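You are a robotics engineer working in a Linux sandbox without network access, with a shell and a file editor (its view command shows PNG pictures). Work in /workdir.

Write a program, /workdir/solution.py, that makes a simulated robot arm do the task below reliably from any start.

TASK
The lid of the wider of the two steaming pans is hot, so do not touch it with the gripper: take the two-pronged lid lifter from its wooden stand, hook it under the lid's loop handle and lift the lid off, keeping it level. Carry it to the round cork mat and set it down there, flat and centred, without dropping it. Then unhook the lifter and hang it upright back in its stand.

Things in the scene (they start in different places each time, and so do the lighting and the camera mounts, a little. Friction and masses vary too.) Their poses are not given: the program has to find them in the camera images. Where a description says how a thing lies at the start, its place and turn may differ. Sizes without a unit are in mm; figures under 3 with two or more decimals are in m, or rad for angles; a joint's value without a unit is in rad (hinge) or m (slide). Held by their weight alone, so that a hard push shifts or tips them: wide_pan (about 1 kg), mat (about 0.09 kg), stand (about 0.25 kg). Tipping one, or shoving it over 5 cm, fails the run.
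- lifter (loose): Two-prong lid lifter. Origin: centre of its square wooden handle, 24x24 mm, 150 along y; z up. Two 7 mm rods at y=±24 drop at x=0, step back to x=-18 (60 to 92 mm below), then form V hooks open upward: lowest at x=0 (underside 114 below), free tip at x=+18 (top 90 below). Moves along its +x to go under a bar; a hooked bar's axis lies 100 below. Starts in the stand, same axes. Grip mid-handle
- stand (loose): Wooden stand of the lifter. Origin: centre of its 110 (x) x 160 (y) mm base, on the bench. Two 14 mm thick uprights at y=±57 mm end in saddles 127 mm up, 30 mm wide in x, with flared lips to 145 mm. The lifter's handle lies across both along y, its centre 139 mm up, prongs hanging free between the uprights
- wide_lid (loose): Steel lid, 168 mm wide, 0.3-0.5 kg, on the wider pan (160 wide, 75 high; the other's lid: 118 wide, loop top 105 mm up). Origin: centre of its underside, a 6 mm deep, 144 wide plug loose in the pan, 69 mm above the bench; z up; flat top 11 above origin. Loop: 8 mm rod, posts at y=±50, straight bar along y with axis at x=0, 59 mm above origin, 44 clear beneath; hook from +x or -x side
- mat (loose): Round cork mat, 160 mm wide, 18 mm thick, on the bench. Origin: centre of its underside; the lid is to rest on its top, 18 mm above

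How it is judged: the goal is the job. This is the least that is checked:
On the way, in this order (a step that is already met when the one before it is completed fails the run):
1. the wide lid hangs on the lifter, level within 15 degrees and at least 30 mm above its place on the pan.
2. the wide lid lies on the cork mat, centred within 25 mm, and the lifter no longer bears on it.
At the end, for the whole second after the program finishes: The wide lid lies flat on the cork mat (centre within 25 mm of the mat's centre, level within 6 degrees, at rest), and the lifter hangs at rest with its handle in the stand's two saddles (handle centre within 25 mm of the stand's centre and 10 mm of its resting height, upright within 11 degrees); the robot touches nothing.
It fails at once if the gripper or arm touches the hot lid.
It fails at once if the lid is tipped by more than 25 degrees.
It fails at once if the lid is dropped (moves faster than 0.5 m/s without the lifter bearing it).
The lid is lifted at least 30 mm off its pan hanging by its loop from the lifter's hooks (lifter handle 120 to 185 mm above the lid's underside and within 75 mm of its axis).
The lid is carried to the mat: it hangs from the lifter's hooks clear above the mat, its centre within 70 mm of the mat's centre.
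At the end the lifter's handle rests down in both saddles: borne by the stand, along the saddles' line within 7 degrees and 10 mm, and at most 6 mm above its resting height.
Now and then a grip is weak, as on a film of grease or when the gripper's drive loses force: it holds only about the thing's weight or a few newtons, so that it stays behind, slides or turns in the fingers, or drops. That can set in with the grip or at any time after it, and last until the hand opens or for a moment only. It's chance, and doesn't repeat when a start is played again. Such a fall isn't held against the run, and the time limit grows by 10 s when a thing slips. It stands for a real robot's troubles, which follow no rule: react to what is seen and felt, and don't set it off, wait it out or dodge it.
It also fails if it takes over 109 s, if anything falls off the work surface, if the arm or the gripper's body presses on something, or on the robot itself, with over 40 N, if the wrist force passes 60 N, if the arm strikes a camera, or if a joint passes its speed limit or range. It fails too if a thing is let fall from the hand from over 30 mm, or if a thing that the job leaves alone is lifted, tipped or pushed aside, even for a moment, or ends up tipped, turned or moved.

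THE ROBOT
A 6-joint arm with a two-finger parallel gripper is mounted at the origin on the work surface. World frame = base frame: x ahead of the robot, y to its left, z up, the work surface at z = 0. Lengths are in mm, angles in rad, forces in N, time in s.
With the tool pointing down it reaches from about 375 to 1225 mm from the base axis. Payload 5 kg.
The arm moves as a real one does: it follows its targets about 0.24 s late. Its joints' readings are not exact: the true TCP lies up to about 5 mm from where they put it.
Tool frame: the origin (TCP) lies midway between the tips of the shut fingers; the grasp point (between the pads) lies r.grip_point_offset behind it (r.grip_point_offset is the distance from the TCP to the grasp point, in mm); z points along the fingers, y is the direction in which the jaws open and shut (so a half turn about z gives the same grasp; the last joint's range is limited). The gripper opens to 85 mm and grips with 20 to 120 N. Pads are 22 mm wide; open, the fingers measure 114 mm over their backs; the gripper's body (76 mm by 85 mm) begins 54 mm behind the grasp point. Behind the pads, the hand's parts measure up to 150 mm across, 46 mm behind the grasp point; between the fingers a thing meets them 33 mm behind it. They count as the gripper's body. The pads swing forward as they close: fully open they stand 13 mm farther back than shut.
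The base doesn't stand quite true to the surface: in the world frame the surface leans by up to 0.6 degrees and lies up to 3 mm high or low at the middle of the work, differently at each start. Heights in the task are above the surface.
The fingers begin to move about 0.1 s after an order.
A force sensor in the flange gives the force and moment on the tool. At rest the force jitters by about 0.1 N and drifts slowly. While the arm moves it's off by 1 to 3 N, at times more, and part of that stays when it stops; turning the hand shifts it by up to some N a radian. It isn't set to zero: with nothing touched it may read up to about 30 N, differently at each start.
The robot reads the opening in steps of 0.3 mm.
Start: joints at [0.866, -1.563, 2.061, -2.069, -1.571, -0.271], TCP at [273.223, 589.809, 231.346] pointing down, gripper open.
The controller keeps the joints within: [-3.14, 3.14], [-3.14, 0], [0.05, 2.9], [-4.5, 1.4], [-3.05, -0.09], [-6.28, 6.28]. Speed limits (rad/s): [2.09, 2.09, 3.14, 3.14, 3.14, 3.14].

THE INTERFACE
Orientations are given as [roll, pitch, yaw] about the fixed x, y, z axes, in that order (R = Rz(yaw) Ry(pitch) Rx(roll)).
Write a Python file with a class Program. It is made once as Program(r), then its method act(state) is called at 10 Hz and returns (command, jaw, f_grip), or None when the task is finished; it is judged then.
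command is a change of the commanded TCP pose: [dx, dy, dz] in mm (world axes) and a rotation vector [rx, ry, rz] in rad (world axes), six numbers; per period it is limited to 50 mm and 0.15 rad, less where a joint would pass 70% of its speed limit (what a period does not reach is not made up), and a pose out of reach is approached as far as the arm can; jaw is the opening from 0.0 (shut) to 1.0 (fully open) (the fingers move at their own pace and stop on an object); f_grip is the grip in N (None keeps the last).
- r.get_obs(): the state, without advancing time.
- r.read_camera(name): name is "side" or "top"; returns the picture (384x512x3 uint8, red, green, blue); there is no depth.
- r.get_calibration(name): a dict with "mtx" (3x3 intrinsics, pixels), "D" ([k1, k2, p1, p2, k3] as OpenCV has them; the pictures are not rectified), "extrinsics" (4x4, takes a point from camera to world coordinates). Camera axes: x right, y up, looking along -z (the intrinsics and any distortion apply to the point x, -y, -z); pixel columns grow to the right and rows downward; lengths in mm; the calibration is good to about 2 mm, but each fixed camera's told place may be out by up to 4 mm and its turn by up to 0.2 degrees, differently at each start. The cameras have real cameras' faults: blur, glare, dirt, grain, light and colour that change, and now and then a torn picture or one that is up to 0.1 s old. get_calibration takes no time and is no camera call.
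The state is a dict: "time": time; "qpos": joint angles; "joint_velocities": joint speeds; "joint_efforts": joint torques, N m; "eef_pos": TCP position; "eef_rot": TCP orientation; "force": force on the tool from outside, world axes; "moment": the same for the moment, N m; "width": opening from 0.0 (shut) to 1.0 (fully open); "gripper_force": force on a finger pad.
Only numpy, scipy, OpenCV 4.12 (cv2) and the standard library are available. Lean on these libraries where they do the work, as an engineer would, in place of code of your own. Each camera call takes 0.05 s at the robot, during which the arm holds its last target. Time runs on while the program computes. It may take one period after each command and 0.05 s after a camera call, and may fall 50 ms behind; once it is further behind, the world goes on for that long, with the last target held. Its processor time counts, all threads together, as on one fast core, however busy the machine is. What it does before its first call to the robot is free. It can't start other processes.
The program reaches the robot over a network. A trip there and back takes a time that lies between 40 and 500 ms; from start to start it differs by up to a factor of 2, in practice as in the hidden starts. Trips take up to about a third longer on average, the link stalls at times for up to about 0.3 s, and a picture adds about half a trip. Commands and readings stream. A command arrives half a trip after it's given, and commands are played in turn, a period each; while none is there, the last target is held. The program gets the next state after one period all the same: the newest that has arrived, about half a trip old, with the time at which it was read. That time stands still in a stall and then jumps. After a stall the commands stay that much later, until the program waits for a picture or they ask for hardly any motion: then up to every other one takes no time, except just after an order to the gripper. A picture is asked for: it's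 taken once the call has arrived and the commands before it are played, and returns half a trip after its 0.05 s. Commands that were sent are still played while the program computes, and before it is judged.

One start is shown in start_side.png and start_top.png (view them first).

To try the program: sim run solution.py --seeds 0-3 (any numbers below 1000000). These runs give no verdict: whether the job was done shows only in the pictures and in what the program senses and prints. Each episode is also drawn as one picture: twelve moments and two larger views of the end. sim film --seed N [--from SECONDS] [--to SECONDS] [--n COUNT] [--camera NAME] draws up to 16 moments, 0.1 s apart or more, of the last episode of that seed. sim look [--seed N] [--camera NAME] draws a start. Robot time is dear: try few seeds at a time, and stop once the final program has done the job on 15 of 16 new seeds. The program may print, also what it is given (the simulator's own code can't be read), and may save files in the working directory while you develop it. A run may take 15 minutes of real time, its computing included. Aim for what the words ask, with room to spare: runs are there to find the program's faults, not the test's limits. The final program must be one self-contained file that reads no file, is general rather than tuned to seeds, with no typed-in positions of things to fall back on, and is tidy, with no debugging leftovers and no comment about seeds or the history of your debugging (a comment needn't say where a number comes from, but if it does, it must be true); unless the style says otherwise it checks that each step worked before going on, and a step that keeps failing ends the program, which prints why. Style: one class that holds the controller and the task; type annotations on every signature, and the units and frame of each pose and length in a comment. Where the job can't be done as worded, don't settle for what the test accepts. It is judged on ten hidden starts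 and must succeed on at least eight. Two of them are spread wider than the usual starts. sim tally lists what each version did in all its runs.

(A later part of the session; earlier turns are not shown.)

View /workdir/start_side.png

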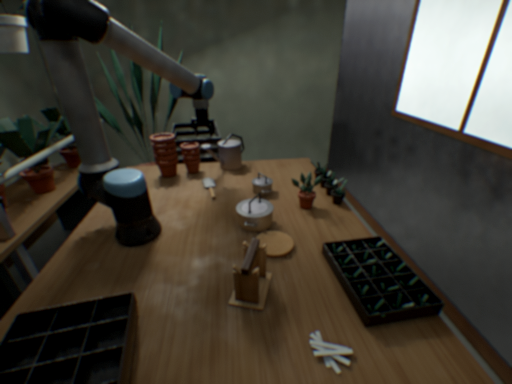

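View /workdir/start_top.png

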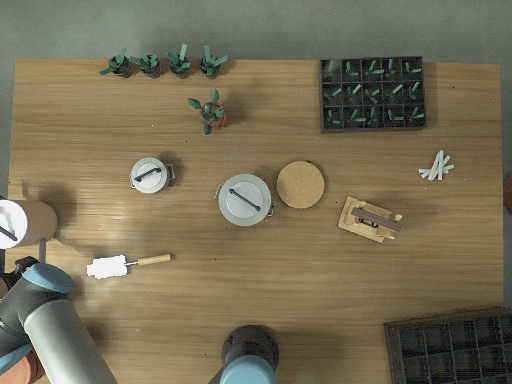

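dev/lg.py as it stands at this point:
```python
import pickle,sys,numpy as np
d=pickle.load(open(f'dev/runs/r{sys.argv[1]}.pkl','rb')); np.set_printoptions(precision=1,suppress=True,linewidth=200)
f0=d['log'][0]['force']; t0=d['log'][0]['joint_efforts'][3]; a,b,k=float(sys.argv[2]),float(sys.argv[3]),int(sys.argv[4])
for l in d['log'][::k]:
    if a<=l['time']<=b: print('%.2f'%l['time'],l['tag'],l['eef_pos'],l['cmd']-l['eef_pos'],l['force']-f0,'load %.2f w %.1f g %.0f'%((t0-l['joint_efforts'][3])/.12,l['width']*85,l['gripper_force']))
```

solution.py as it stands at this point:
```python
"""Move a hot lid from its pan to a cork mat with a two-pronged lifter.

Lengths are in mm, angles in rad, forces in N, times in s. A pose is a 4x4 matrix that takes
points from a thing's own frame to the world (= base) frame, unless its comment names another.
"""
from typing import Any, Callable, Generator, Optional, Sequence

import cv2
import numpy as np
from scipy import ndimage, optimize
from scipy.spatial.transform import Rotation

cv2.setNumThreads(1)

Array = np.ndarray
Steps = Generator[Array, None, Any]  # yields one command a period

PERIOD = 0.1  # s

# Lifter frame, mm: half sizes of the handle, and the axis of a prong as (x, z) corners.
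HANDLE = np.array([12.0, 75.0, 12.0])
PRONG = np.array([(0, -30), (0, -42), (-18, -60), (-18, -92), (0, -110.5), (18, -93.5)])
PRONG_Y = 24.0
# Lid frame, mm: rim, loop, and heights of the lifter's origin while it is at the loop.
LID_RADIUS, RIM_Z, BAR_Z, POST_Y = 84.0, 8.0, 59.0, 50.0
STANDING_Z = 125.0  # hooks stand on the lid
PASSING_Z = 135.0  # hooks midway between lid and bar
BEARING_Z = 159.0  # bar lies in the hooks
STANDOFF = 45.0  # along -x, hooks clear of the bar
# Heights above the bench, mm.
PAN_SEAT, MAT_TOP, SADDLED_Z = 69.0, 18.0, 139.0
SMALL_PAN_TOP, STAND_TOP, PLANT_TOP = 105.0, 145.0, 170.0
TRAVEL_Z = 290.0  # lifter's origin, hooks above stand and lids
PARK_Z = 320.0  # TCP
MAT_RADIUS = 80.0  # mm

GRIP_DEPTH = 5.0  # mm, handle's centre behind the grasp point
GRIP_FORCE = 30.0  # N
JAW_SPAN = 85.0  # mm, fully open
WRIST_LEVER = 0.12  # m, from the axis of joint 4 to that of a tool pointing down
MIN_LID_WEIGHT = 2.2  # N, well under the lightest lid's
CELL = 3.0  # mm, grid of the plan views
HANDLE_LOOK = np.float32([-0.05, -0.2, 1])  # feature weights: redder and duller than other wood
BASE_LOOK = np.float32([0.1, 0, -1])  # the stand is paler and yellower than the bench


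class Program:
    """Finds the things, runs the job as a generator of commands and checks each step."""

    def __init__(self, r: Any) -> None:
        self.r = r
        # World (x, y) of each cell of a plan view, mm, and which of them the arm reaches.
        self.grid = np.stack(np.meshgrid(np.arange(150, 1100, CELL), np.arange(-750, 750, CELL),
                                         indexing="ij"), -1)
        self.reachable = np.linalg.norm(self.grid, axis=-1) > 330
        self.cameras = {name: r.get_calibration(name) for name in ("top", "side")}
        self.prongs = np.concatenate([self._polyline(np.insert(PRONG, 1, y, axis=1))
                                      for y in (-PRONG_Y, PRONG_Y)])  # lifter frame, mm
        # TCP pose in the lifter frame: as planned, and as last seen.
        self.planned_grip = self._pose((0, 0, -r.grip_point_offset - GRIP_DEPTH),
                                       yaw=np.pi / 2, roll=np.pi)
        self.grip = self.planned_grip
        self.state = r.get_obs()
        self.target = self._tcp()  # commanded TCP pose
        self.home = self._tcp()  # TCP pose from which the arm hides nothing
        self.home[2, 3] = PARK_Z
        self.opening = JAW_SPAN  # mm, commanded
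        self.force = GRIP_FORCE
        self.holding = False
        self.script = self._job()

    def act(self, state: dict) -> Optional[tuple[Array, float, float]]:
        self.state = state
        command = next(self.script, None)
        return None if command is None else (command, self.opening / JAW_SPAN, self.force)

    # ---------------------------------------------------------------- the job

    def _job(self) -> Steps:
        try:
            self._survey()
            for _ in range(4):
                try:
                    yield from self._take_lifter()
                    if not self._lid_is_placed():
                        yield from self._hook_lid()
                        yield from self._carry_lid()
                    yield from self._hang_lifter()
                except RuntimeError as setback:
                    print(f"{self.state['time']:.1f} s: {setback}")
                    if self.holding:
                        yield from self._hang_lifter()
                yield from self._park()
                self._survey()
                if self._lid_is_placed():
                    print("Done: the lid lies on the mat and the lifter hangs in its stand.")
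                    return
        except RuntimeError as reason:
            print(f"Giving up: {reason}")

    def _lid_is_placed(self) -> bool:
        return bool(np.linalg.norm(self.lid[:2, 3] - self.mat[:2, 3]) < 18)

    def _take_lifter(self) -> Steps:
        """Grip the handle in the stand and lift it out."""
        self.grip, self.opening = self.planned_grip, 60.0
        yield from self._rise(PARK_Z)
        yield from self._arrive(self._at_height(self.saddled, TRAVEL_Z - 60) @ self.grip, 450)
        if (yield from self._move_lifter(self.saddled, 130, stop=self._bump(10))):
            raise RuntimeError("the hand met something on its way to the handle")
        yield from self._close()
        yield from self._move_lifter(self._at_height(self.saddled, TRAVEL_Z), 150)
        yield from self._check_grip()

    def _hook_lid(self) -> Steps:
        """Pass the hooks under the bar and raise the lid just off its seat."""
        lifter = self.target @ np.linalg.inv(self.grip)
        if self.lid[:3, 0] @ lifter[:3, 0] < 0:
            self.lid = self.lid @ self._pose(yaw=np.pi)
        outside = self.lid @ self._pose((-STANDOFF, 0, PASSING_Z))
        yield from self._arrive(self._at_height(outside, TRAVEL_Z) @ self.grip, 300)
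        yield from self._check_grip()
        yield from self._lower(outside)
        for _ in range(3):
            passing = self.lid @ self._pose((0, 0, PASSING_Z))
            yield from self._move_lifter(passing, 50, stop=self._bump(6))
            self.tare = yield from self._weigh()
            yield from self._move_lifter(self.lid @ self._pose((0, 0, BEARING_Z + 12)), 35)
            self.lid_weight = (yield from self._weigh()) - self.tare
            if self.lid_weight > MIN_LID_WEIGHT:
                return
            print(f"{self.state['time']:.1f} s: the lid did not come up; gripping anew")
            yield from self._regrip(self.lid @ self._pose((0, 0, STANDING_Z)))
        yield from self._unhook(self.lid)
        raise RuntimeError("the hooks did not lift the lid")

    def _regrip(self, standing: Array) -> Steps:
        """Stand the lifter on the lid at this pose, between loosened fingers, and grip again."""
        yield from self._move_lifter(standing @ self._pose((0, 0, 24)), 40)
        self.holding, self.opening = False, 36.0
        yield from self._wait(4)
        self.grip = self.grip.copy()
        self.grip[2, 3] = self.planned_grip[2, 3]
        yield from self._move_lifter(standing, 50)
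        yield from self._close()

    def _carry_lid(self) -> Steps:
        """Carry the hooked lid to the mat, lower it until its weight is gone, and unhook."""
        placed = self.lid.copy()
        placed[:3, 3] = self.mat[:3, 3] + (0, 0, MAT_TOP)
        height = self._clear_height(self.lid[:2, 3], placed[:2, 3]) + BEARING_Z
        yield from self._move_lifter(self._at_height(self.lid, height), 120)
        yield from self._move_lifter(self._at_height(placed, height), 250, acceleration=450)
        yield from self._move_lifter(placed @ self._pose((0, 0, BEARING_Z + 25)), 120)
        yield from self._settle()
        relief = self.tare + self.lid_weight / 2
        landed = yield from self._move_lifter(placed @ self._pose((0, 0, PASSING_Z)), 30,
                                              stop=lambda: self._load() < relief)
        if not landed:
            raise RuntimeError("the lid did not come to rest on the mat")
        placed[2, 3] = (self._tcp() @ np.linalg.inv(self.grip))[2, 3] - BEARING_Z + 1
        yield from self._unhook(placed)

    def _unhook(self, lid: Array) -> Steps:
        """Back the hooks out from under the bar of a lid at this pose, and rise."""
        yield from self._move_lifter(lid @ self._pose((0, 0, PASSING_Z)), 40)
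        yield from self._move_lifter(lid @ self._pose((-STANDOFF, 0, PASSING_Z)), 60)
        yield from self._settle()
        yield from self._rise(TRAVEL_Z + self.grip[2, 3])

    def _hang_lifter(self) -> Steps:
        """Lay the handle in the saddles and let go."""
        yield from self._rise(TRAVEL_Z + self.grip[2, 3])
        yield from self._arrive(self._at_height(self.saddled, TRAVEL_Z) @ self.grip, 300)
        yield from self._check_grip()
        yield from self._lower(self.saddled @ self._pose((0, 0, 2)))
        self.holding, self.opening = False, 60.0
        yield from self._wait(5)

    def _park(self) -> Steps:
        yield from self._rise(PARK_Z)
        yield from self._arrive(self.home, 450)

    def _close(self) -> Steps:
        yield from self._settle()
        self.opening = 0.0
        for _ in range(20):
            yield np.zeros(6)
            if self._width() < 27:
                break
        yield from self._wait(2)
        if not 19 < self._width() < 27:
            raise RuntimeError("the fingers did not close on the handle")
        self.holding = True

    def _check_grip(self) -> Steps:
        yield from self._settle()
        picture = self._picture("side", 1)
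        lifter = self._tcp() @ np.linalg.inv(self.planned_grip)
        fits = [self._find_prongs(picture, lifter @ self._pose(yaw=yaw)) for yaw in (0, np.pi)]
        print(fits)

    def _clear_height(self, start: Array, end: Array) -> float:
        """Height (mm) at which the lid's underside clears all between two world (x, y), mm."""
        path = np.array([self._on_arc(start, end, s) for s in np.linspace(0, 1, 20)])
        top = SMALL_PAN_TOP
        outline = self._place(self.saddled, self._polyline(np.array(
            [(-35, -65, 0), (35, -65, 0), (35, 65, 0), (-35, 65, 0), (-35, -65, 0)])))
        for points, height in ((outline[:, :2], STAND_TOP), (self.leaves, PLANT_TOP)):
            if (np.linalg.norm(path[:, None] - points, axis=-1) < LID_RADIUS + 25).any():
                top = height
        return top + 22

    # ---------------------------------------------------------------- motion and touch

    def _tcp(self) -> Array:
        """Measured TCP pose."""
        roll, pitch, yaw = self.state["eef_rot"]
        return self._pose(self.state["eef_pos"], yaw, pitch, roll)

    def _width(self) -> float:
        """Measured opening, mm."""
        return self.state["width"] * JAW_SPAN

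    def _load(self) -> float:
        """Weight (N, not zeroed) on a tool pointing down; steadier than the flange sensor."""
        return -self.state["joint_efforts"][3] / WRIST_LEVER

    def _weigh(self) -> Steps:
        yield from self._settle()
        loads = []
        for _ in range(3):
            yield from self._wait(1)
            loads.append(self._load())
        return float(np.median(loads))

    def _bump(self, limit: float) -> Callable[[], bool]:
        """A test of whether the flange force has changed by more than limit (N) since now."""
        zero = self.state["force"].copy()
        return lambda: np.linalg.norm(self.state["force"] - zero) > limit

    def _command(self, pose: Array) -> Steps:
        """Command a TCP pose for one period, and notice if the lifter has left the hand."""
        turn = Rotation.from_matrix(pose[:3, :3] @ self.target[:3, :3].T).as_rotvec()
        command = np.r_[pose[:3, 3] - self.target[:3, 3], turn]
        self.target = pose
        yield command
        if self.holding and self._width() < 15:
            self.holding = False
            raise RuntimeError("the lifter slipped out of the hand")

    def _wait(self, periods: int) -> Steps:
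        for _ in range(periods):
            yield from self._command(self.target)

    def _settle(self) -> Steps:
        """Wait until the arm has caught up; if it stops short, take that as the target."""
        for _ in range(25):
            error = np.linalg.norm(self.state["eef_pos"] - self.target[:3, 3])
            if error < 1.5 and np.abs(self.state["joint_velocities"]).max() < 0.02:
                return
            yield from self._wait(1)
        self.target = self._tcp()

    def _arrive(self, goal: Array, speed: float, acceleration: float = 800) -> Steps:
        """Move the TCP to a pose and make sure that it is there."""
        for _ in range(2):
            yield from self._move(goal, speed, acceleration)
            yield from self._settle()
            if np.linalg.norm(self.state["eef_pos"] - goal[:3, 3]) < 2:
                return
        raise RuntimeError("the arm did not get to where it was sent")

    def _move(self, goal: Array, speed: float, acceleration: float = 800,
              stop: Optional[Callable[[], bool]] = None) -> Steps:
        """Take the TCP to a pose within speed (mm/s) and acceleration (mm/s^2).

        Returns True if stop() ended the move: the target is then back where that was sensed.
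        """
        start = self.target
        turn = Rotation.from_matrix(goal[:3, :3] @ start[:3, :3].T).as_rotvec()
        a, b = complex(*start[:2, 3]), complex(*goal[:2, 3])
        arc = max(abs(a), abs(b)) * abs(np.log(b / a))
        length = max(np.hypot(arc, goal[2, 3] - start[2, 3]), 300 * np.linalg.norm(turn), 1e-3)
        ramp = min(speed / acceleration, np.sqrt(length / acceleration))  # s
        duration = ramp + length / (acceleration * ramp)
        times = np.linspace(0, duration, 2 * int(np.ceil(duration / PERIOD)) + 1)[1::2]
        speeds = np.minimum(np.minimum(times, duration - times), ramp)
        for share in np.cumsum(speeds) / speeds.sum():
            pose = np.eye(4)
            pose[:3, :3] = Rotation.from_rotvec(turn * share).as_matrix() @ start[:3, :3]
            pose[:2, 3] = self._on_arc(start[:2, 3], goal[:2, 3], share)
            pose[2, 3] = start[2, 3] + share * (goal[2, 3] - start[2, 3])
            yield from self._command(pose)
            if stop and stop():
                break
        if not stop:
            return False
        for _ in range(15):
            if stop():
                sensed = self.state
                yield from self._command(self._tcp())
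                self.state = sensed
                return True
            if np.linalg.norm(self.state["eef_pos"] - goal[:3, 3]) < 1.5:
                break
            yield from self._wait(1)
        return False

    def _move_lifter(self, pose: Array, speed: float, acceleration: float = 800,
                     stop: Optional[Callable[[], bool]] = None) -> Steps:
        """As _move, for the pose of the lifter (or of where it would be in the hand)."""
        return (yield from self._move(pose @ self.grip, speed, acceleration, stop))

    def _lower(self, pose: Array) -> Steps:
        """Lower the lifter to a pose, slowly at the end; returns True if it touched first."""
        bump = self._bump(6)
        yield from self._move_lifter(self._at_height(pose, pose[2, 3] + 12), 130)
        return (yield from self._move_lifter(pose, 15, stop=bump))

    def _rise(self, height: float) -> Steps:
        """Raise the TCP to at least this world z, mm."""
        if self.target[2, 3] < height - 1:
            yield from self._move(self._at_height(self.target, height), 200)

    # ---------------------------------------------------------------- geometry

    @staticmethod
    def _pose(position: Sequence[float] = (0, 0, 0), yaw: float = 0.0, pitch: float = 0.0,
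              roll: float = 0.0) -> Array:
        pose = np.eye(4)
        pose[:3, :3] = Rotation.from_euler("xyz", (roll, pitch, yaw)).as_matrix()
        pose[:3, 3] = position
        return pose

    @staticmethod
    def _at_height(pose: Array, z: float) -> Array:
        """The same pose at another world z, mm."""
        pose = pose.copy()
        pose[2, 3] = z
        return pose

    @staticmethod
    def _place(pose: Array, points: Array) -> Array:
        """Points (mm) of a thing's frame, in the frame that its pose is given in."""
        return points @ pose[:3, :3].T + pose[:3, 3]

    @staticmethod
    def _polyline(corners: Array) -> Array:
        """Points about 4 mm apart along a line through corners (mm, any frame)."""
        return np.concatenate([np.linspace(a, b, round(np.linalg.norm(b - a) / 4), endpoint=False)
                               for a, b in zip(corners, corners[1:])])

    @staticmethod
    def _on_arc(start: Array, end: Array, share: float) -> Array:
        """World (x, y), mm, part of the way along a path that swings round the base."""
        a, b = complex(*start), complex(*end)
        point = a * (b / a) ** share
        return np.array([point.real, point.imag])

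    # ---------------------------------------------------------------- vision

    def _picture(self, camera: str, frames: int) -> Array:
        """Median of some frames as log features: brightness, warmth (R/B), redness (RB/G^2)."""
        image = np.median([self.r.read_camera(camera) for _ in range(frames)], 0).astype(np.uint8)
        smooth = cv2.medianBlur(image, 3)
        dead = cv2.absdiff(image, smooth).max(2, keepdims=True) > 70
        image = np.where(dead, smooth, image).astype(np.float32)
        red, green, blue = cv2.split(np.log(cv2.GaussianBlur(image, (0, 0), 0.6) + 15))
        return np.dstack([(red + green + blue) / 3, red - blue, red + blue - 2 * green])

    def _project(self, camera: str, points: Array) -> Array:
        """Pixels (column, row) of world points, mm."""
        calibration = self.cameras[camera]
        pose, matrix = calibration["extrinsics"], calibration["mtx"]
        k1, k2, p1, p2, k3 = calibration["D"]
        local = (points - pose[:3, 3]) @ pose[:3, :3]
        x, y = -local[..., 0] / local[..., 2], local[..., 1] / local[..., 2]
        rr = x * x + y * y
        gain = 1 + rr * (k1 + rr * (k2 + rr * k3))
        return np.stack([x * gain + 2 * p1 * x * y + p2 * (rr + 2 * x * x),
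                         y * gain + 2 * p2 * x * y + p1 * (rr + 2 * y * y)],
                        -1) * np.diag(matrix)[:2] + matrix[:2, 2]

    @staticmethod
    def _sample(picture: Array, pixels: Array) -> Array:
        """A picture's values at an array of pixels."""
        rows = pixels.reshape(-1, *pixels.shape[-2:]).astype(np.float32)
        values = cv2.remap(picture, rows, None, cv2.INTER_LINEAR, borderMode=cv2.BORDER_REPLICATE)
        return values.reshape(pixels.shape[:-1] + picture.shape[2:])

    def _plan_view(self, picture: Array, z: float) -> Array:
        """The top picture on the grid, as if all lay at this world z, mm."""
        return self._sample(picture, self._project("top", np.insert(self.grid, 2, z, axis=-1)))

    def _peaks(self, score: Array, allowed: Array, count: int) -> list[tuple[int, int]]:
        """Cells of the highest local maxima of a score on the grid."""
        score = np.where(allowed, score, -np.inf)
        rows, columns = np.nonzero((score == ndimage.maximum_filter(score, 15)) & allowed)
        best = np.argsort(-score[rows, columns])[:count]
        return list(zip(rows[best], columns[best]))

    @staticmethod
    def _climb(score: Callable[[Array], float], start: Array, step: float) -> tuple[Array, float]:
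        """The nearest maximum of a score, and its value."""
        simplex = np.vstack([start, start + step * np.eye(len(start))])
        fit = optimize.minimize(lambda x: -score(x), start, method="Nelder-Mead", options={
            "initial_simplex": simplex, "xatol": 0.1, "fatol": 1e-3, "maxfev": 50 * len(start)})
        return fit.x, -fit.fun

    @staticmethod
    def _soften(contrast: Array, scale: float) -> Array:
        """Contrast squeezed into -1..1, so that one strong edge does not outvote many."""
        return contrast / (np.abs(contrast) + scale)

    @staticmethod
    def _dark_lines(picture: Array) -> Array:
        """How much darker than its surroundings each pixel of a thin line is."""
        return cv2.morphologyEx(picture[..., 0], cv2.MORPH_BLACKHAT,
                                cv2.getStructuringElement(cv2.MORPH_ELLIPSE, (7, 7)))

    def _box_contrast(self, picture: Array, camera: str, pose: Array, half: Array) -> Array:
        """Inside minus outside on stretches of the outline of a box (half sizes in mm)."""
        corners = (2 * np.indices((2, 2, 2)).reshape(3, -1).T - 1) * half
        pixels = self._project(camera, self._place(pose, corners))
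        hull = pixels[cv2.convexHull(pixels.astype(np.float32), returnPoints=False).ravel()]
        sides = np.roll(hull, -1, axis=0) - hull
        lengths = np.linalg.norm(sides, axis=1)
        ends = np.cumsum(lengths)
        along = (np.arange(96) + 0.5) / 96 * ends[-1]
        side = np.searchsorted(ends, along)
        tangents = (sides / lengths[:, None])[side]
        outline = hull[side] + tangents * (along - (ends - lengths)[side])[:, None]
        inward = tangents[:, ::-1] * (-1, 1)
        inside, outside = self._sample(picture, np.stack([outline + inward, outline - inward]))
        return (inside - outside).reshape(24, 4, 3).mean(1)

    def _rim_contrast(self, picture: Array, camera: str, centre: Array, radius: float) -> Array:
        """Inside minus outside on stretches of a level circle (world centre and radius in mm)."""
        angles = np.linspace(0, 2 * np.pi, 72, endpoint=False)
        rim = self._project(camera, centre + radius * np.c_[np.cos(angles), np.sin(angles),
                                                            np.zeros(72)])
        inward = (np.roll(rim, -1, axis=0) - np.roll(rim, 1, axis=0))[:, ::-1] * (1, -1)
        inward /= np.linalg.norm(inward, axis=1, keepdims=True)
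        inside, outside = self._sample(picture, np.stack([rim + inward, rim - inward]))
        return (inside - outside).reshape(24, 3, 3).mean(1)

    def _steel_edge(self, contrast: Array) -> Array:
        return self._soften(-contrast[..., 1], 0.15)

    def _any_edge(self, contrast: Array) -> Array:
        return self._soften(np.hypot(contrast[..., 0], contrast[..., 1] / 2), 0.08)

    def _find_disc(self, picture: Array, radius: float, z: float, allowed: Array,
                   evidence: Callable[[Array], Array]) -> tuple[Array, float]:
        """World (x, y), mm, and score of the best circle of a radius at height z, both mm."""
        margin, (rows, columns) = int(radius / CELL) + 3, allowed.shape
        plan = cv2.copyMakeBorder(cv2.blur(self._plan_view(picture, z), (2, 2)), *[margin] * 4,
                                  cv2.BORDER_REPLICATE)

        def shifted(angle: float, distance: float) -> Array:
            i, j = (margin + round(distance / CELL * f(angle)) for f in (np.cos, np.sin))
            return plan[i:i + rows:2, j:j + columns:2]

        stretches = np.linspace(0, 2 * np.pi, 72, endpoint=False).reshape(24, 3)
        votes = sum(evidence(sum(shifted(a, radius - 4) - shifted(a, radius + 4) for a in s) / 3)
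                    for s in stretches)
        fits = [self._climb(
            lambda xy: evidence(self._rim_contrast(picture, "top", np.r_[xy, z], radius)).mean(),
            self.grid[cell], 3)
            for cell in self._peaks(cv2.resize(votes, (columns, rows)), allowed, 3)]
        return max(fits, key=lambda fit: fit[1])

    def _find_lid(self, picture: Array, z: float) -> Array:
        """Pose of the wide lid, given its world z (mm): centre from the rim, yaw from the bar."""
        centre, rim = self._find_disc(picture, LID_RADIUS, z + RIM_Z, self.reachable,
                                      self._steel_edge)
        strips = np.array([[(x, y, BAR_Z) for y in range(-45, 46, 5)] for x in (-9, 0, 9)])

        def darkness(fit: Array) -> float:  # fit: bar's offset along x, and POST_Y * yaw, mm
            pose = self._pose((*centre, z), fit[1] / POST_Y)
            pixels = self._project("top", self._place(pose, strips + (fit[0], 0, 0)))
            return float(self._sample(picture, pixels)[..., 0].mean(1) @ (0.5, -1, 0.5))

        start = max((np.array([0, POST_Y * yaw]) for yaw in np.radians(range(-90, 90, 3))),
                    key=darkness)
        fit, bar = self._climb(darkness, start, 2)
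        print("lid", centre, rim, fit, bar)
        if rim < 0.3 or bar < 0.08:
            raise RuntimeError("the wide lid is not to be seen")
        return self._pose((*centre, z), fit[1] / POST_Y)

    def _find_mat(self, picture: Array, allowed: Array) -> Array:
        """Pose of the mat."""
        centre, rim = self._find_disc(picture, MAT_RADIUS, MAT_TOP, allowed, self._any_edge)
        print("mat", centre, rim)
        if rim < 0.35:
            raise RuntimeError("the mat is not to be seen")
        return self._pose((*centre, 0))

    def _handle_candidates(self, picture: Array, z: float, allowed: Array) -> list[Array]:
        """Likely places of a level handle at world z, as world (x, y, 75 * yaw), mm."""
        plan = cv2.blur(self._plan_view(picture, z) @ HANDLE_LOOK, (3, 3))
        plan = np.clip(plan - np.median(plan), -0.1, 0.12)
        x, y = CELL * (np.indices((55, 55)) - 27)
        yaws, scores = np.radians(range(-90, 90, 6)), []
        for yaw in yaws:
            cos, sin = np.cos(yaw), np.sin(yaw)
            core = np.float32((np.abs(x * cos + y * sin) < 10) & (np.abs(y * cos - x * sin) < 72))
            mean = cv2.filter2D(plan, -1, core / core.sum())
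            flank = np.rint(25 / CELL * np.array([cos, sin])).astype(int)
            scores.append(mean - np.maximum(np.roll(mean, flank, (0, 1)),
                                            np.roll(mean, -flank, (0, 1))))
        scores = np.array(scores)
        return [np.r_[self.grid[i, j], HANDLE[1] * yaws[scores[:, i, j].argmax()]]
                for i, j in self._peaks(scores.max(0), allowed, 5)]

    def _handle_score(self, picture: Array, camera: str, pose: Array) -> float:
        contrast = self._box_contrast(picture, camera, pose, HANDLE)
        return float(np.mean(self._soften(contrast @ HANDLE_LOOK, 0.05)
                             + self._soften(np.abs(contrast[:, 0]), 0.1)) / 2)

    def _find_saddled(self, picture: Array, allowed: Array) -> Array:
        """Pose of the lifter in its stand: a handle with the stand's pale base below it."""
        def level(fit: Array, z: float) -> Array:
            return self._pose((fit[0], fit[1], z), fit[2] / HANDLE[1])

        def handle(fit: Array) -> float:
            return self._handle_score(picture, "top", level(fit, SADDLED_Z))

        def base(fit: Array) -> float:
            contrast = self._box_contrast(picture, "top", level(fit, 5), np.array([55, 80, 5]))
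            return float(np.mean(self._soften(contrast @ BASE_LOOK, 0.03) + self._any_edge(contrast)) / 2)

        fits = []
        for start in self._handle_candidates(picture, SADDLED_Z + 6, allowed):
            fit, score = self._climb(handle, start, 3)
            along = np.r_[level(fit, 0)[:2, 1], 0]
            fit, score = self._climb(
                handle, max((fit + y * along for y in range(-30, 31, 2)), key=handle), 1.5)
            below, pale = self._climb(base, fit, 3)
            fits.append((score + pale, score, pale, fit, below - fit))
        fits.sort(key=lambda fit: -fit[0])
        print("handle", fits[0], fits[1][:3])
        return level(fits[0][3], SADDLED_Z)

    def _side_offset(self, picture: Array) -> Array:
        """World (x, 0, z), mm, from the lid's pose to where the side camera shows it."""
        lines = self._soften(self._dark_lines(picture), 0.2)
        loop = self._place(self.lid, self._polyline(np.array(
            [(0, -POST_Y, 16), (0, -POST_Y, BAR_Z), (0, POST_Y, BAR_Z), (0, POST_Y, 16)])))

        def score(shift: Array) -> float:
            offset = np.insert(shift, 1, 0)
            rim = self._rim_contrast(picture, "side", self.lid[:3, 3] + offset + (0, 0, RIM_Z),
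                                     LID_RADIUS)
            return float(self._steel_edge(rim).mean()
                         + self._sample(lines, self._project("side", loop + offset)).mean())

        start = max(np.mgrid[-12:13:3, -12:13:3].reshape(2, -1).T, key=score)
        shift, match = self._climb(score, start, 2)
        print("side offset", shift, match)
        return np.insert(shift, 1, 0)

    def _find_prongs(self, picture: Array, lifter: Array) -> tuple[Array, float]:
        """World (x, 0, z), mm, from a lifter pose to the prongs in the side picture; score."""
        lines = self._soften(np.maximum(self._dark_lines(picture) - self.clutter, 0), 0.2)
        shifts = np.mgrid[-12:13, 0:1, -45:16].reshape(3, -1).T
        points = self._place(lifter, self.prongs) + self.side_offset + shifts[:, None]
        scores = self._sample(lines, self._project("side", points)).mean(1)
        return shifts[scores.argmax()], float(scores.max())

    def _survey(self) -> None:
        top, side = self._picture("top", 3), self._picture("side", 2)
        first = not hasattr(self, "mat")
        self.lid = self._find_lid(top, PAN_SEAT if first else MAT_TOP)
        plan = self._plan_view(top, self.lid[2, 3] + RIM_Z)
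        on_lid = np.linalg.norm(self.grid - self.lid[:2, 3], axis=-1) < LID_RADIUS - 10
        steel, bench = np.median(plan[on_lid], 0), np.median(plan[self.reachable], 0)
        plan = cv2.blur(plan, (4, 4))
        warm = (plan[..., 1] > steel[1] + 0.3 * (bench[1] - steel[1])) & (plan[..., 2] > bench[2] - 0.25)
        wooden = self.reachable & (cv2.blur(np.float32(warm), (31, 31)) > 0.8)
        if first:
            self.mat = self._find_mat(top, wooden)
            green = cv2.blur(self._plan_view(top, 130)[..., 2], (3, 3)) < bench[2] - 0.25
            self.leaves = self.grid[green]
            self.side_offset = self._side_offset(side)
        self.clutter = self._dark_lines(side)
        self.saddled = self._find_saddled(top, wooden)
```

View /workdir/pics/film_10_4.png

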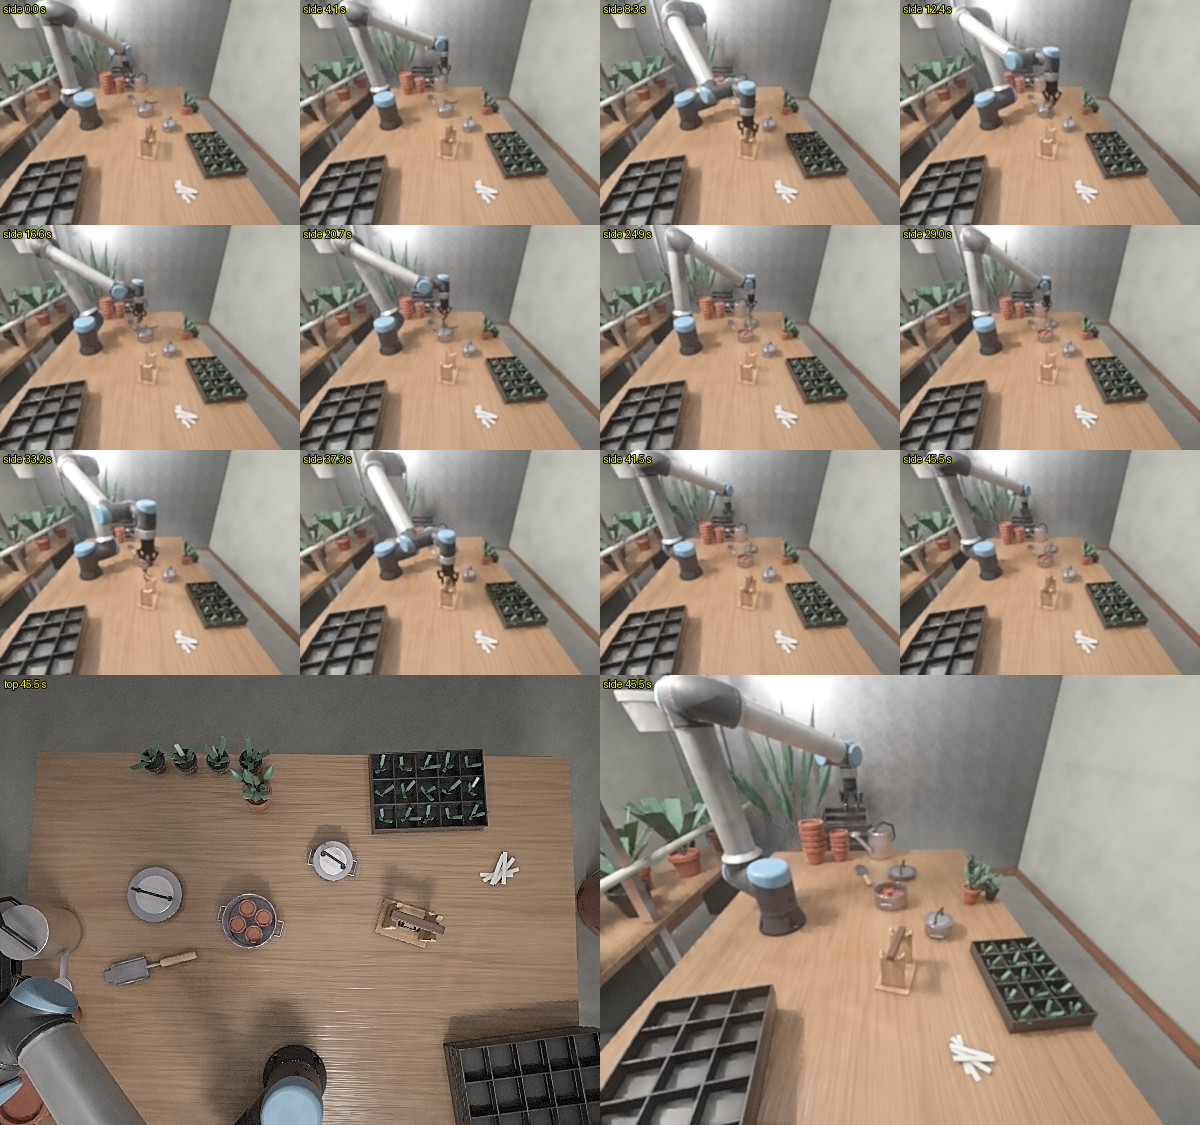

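```bash
cd /workdir; python3 - <<'E'
s=open('solution.py').read()
a=s.index("    def _check_grip"); b=s.index("    def _clear_height")
s=s[:a]+'''    def _see_prongs(self) -> Steps:
        """World (x, 0, z), mm, from where the held prongs are believed to be to where they are."""
        yield from self._settle()
        lifter = self._tcp() @ np.linalg.inv(self.grip)
        for _ in range(2):
            picture = self._picture("side", 1)
            shift, match = self._find_prongs(picture, lifter)
            other_shift, other = self._find_prongs(picture, lifter @ HALF_TURN)
            print(shift, match, other_shift, other)
            if max(match, other) > 0.3:
                if other < 1.3 * match:
                    return shift
                self.grip, self.saddled = HALF_TURN @ self.grip, self.saddled @ HALF_TURN
                return other_shift
        return np.zeros(3)

    def _note_slide(self, slide: float) -> None:
        """Believe the lifter to sit this much lower in the fingers, mm."""
        self.grip = self._pose((0, 0, slide)) @ self.grip

'''+s[b:]
s=s.replace("""        yield from self._move_lifter(self._at_height(self.saddled, TRAVEL_Z), 150)
        yield from self._check_grip()
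""","""        yield from self._move_lifter(self._at_height(self.saddled, TRAVEL_Z), 150)
        rise = (yield from self._see_prongs())[2]
        self.stand_level = np.clip(rise, 0, 8)
""")
s=s.replace("""        yield from self._check_grip()
        yield from self._lower(outside)
""","""        shift = yield from self._see_prongs()
        self.lid[0, 3] -= 0.8 * np.clip(shift[0], -8, 8)
        self._note_slide(max(-shift[2], -0.7 * min(shift[2], 8)))
        yield from self._lower(self.lid @ self._pose((-STANDOFF, 0, PASSING_Z)))
""")
s=s.replace("""        yield from self._check_grip()
        yield from self._lower(self.saddled @ self._pose((0, 0, 2)))
""","""        self._note_slide(self.stand_level - (yield from self._see_prongs())[2])
        yield from self._lower(self.saddled @ self._pose((0, 0, 5)))
""")
s=s.replace("CELL = 3.0","HALF_TURN = np.diag([-1.0, -1.0, 1.0, 1.0])  # about z\nCELL = 3.0")
open('solution.py','w').write(s)
E
cat > dev/drop.py <<'E'

_W=Program
class Program(_W):
    n=0; dropped=False
    def act(s,st):
        out=_W.act(s,st)
        key=int(s.cameras['top']['extrinsics'][0,3]*1000)%len(WHEN)
        tag,n=WHEN[key]
        if not s.dropped and s.tag==tag:
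            s.n+=1
            if s.n>=n: s.dropped=True; s.until=st['time']+0.9; print('DROP',tag,n,st['time'],st['eef_pos'])
        if s.dropped and out is not None and st['time']<s.until: out=(out[0],25.5/85,out[2])
        return out
E
cat > dev/dropstop.py <<'E'
    def _survey(s):
        if not s.dropped: return _W._survey(s)
        s._picture('top',3); s._picture('side',2); raise RuntimeError('end')
E
(cat solution.py dev/wrap.py; echo "WHEN=[('carry_lid',16)]"; cat dev/drop.py dev/dropstop.py) > dev/dbg.py; sim run dev/dbg.py --seeds 7,10 | sed -E 's/(\.[0-9]{2})[0-9]+/\1/g; s/array//g'
```

```text
seed 7: ran (31.28 s, 0.53 s of it while the program computed)
  peaks (forces smoothed over 0.04 s; joint_speed as a share of its limit): {'wrist_N': 6.07, 'joint_speed': 0.33}
  printed:
    log /workdir/dev/runs/r9.pkl
    lid [660.47  -9.4 ] 0.61 [ -0.68 -25.97] 0.74
    mat [455.08 180.98] 0.75
    side offset [-2.76  1.75] 1.05
    handle (1.32, 0.68, 0.64, ([ 462.32, -191.75,  -15.28]), ([ 0.45, -4.84,  0.77])) (0.66, 0.36, 0.29)
    [0 0 2] 0.46 [-12   0 -14] 0.27
    [-1  0  3] 0.42 [-1  0  2] 0.26
    DROP carry_lid 16 22.70 [629.8   30.09 259.75]
    24.2 s: the lifter slipped out of the hand
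    Giving up: end
seed 10: ran (30.91 s, 0.46 s of it while the program computed)
  peaks (forces smoothed over 0.04 s; joint_speed as a share of its limit): {'wrist_N': 6.56, 'joint_speed': 0.42}
  printed:
    log /workdir/dev/runs/r8.pkl
    lid [706.59  43.14] 0.64 [-0.17 21.72] 0.56
    mat [484.17  97.8 ] 0.80
    side offset [-2.29  5.46] 0.90
    handle (1.30, 0.64, 0.66, ([ 440.16, -398.36,  -18.16]), ([-2.13,  4.13, -0.88])) (0.61, 0.40, 0.20)
    [3 0 1] 0.40 [3 0 2] 0.26
    [0 0 2] 0.51 [1 0 0] 0.33
    DROP carry_lid 16 22.55 [646.32  60.96 260.74]
    24.0 s: the lifter slipped out of the hand
    Giving up: end
seed 7 drawn, picture: /workdir/pics/film_12_7.png
seed 10 drawn, picture: /workdir/pics/film_12_10.png
2 run
```

```bash
cd /workdir; cat > dev/last.py <<'E'
import pickle,sys,numpy as np,cv2
rows=[]
for k in sys.argv[1:]:
    d=pickle.load(open(f'dev/runs/r{k}.pkl','rb'))
    t=[p for p in d['pics'] if p['cam']=='top'][-1]['im']; s=[p for p in d['pics'] if p['cam']=='side'][-1]['im']
    rows.append(np.hstack([cv2.resize(t[80:280,100:410,::-1],None,fx=3,fy=3,interpolation=cv2.INTER_CUBIC),cv2.resize(s[160:310,190:350,::-1],None,fx=4,fy=4,interpolation=cv2.INTER_CUBIC)]))
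cv2.imwrite('dev/a.png',np.vstack(rows))
E
python3 dev/last.py 9 8; python3 dev/lg.py 9 22.5 24.6 1
```

View /workdir/dev/a.png

```text
22.51 carry_lid [649.2   6.2 259.3] [-66.2  74.8   0.9] [ 0.2 -0.9 -5.3] load 4.45 w 23.5 g 30
22.61 carry_lid [640.7  16.8 259.5] [-73.2  79.1   0.7] [ 1.5 -2.2 -4.5] load 4.44 w 23.5 g 30
22.71 carry_lid [629.8  30.1 259.8] [-77.9  80.    0.4] [ 1.5 -1.5 -5.6] load 4.61 w 23.5 g 30
22.81 carry_lid [616.8  45.1 259.9] [-80.6  78.3   0.3] [ 0.9  0.2 -5.9] load 4.88 w 23.5 g 30
22.90 carry_lid [603.8  59.4 260. ] [-83.3  76.6   0.2] [ 0.3  0.1 -5.1] load 4.87 w 23.5 g 30
23.01 carry_lid [587.7  76.2 260. ] [-82.9  71.8   0.2] [ 0.1 -0.7 -6.5] load 5.14 w 23.5 g 30
23.11 carry_lid [572.4  91.1 260.1] [-82.8  67.6   0.1] [ 0.2  0.2 -5.9] load 5.17 w 23.5 g 30
23.21 carry_lid [557.2 105.4 260.5] [-80.1  61.8  -0.3] [1.3 0.8 0.1] load -0.75 w 25.6 g 0
23.29 carry_lid [544.3 116.7 260.6] [-76.8  56.6  -0.4] [-0.7 -1.  -0.9] load -0.03 w 25.6 g 0
23.40 carry_lid [527.3 130.8 260.6] [-66.7  46.9  -0.4] [ 0.2 -0.3 -1.1] load -0.12 w 25.6 g 0
23.49 carry_lid [513.  141.9 260.6] [-56.6  38.3  -0.4] [ 0.3  0.7 -0.8] load 0.26 w 25.6 g 0
23.60 carry_lid [497.2 153.5 260.5] [-42.1  27.5  -0.3] [ 0.7 -0.4  0.5] load 0.83 w 25.6 g 0
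23.69 carry_lid [485.4 161.7 260.5] [-30.4  19.3  -3.8] [-0.1 -0.3 -0.6] load 0.96 w 25.6 g 0
23.81 carry_lid [473.2 169.7 260.4] [-18.1  11.3 -14.3] [ 0.   0.5 -1. ] load 1.27 w 25.6 g 0
23.90 carry_lid [466.1 174.3 260.3] [-11.    6.7 -25.4] [-0.7  0.4 -1.1] load 1.50 w 25.6 g 0
24.01 carry_lid [460.5 177.7 260.2] [ -5.4   3.3 -36.4] [-1.1 -0.5 -0.4] load 2.01 w 25.6 g 0
24.11 carry_lid [457.8 179.4 258.9] [ -2.7   1.5 -46.2] [ 0.1 -0.   0.8] load 3.85 w 25.6 g 0
24.20 carry_lid [456.5 180.2 254.9] [ -1.5   0.8 -53.4] [ 0.5 -0.2  1.1] load 3.15 w 14.6 g 0
24.31 park/rise [455.9 180.7 246.6] [ -0.8   0.3 -41.7] [ 0.6 -0.7  2.1] load 1.89 w 0.5 g 0
24.41 park/rise [455.5 180.8 237.1] [ -0.5   0.1 -21.7] [ 0.5 -0.4 -0.3] load 1.51 w 0.0 g 0
24.51 park/rise [455.5 180.9 226.8] [-0.4  0.1  6. ] [-0.  -0.7  0.5] load 0.68 w 0.0 g 0
24.60 park/rise [455.4 180.9 217.2] [-0.3  0.  34.2] [-0.5 -0.2 -0.4] load -4.14 w 0.0 g 0
```

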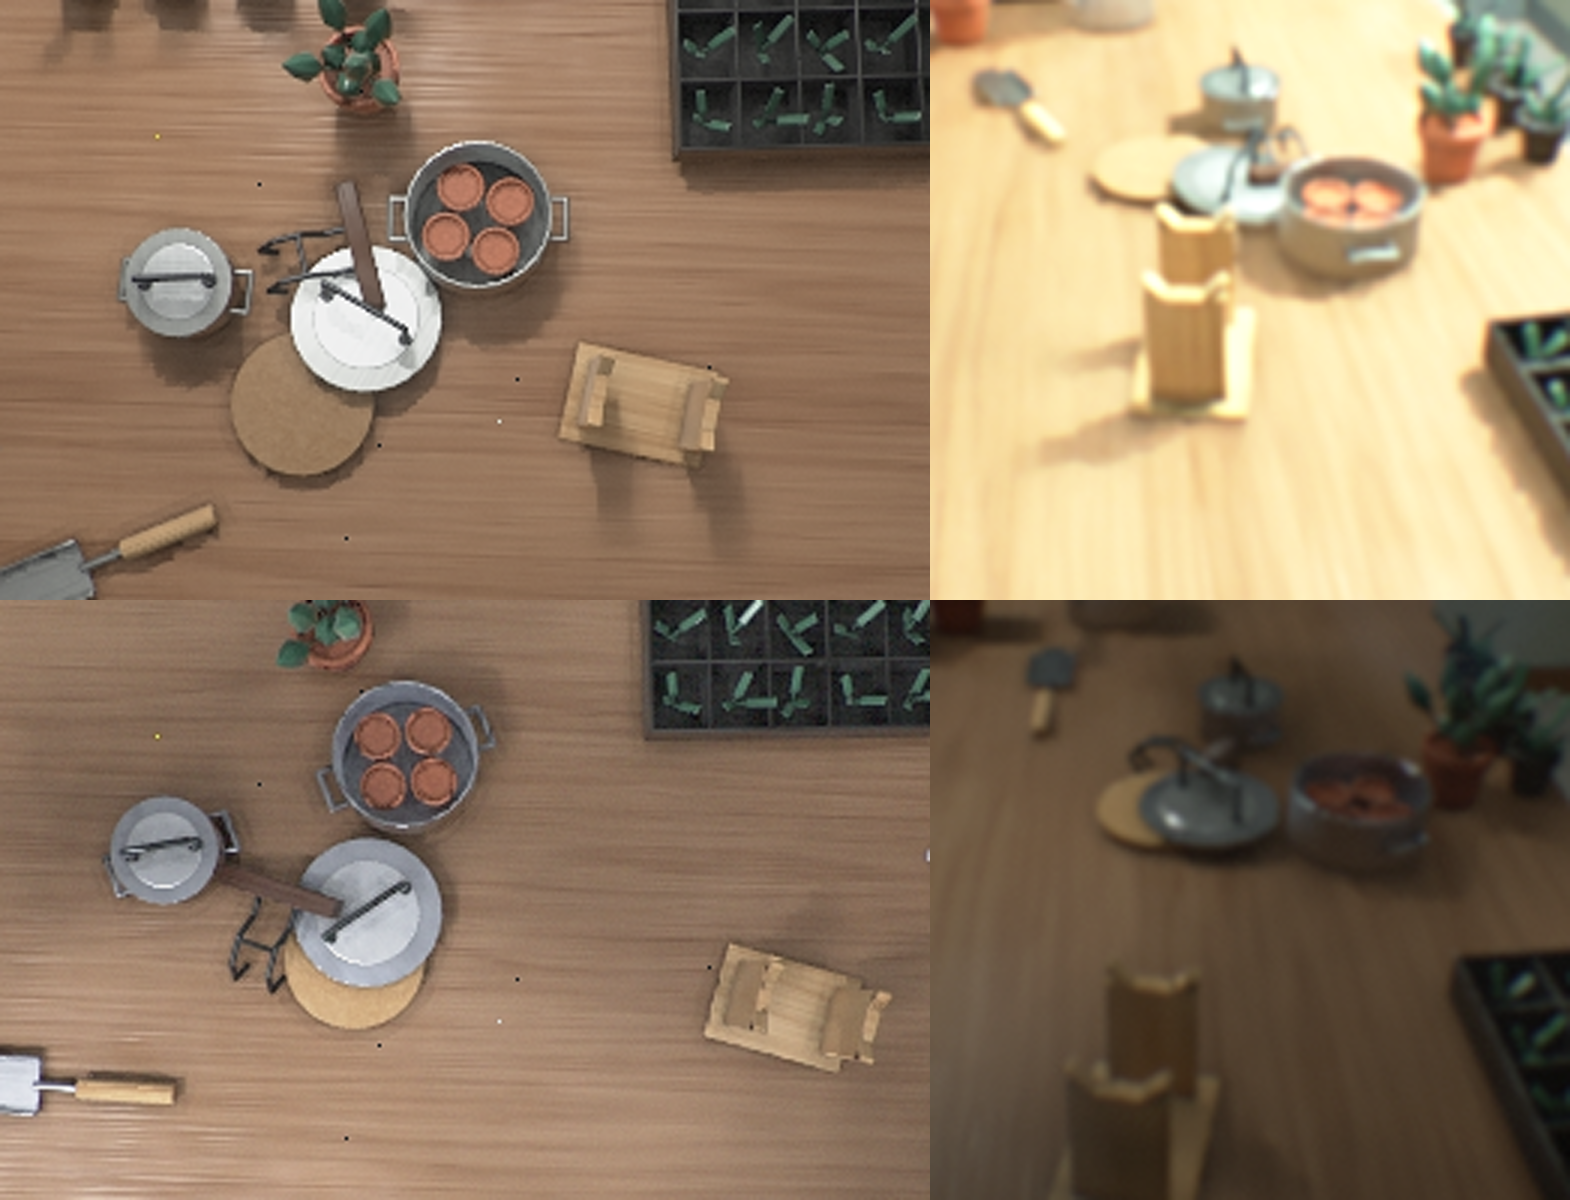

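```bash
cd /workdir; cat > dev/quiet.py <<'E'
    def _survey(s):
        import io,contextlib
        with contextlib.redirect_stdout(io.StringIO()): _W._survey(s)
        print('survey t=%.1f lid'%s.state['time'],s.lid[:3,3],'mat',s.mat[:2,3],'lifter',s.saddled[:2,3])
E
(cat solution.py dev/wrap.py; printf "\n_W=Program\nclass Program(_W):\n"; cat dev/quiet.py) > dev/dbg.py; sim run dev/dbg.py --seeds 11-18 | sed -E 's/(\.[0-9]{2})[0-9]+/\1/g; s/array//g; s/\(forces.*limit\)//'
```

```text
seed 11: ran (43.49 s, 0.97 s of it while the program computed)
  peaks : {'wrist_N': 7.95, 'joint_speed': 0.34}
  printed:
    log /workdir/dev/runs/r13.pkl
    survey t=0.0 lid [482.   192.29  69.  ] mat [ 623.53 -204.9 ] lifter [ 426.44 -194.19]
    [-5  0  4] 0.54 [-7  0  3] 0.36
    [-5  0  3] 0.34 [-6  0  8] 0.23
    unhook at lid z 19.6 weight 4.86 t 26.3
    [-5  0  1] 0.51 [-7  0  0] 0.35
    survey t=39.7 lid [ 620.18 -203.37   18.  ] mat [ 623.53 -204.9 ] lifter [ 424.51 -193.91]
    Done: the lid lies on the mat and the lifter hangs in its stand.
seed 12: ran (42.52 s, 0.89 s of it while the program computed)
  peaks : {'wrist_N': 8.08, 'joint_speed': 0.34}
  printed:
    log /workdir/dev/runs/r11.pkl
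    survey t=0.0 lid [673.75 -60.29  69.  ] mat [532.49 260.78] lifter [ 496.59 -248.99]
    [3 0 3] 0.36 [-10   0 -13] 0.18
    [1 0 2] 0.50 [-2  0  2] 0.30
    unhook at lid z 15.4 weight 4.84 t 24.8
    [3 0 1] 0.39 [ -9   0 -15] 0.21
    survey t=39.2 lid [534.22 260.59  18.  ] mat [532.49 260.78] lifter [ 498.12 -248.03]
    Done: the lid lies on the mat and the lifter hangs in its stand.
seed 13: ran (43.78 s, 0.88 s of it while the program computed)
  peaks : {'wrist_N': 6.79, 'joint_speed': 0.35}
  printed:
    log /workdir/dev/runs/r12.pkl
    survey t=0.0 lid [539.94  80.79  69.  ] mat [707.96 -87.45] lifter [ 384.62 -249.88]
    [2 0 3] 0.60 [0 0 2] 0.36
    [0 0 4] 0.49 [-2  0  3] 0.28
    unhook at lid z 18.3 weight 3.79 t 25.8
    [ 1  0 -1] 0.64 [ 0  0 -1] 0.37
    survey t=40.1 lid [710.64 -86.26  18.  ] mat [707.96 -87.45] lifter [ 387.06 -249.04]
    Done: the lid lies on the mat and the lifter hangs in its stand.
seed 14: ran (43.63 s, 0.97 s of it while the program computed)
  peaks : {'wrist_N': 6.47, 'joint_speed': 0.34}
  printed:
    log /workdir/dev/runs/r10.pkl
    survey t=0.0 lid [686.26  31.42  69.  ] mat [445.7  119.25] lifter [ 388.62 -222.97]
    [-1  0  3] 0.55 [0 0 2] 0.34
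    [-1  0  2] 0.45 [-3  0  4] 0.28
    unhook at lid z 16.6 weight 3.34 t 25.9
    [-1  0  0] 0.54 [-10   0  15] 0.38
    survey t=39.9 lid [446.02 120.27  18.  ] mat [445.7  119.25] lifter [ 386.8  -222.88]
    Done: the lid lies on the mat and the lifter hangs in its stand.
seed 15: ran (44.73 s, 0.88 s of it while the program computed)
  peaks : {'wrist_N': 6.54, 'joint_speed': 0.31}
  printed:
    log /workdir/dev/runs/r14.pkl
    survey t=0.0 lid [ 605.48 -183.     69.  ] mat [477.49 204.  ] lifter [ 557.92 -379.  ]
    [-2  0  0] 0.46 [ 0  0 -1] 0.28
    [0 0 0] 0.56 [11  0 15] 0.40
    unhook at lid z 22.6 weight 3.63 t 25.6
    [-1  0 -3] 0.47 [-3  0 -2] 0.29
    survey t=41.1 lid [478.05 204.98  18.  ] mat [477.49 204.  ] lifter [ 556.69 -377.71]
    Done: the lid lies on the mat and the lifter hangs in its stand.
seed 16: ran (42.28 s, 0.95 s of it while the program computed)
  peaks : {'wrist_N': 7.97, 'joint_speed': 0.33}
  printed:
    log /workdir/dev/runs/r15.pkl
    survey t=0.0 lid [518.06  35.    69.  ] mat [474.12 390.15] lifter [ 504.95 -273.81]
    [1 0 5] 0.40 [-3  0  1] 0.23
    [-1  0  3] 0.43 [-3  0  2] 0.24
    unhook at lid z 17.4 weight 4.85 t 24.3
    [1 0 2] 0.37 [0 0 1] 0.24
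    survey t=39.1 lid [473.18 390.23  18.  ] mat [474.12 390.15] lifter [ 504.98 -273.39]
    Done: the lid lies on the mat and the lifter hangs in its stand.
seed 17: ran (46.28 s, 0.89 s of it while the program computed)
  peaks : {'wrist_N': 7.43, 'joint_speed': 0.34}
  printed:
    log /workdir/dev/runs/r16.pkl
    survey t=0.0 lid [636.12 312.86  69.  ] mat [436.4 122.7] lifter [ 351.   -355.52]
    [-4  0 -2] 0.57 [-5  0 -3] 0.35
    [-4  0  2] 0.41 [-3  0  1] 0.27
    unhook at lid z 22.6 weight 4.29 t 27.6
    [-5  0 -5] 0.56 [-5  0 -4] 0.34
    survey t=42.6 lid [435.85 124.24  18.  ] mat [436.4 122.7] lifter [ 347.66 -354.11]
    Done: the lid lies on the mat and the lifter hangs in its stand.
seed 18: ran (41.39 s, 0.95 s of it while the program computed)
  peaks : {'wrist_N': 6.38, 'joint_speed': 0.34}
  printed:
    log /workdir/dev/runs/r17.pkl
    survey t=0.0 lid [ 605.88 -148.56   69.  ] mat [449.75 192.77] lifter [ 425.56 -233.79]
    [0 0 2] 0.42 [0 0 1] 0.28
    [ 4  0 -1] 0.40 [3 0 1] 0.27
    unhook at lid z 17.5 weight 3.34 t 24.1
    [0 0 1] 0.42 [1 0 0] 0.33
    survey t=38.1 lid [452.74 192.74  18.  ] mat [449.75 192.77] lifter [ 427.71 -233.96]
    Done: the lid lies on the mat and the lifter hangs in its stand.
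seed 11 drawn, picture: /workdir/pics/film_20_11.png
seed 12 drawn, picture: /workdir/pics/film_20_12.png
seed 13 drawn, picture: /workdir/pics/film_20_13.png
seed 14 drawn, picture: /workdir/pics/film_20_14.png
seed 15 drawn, picture: /workdir/pics/film_20_15.png
seed 16 drawn, picture: /workdir/pics/film_20_16.png
seed 17 drawn, picture: /workdir/pics/film_20_17.png
seed 18 drawn, picture: /workdir/pics/film_20_18.png
8 run
```

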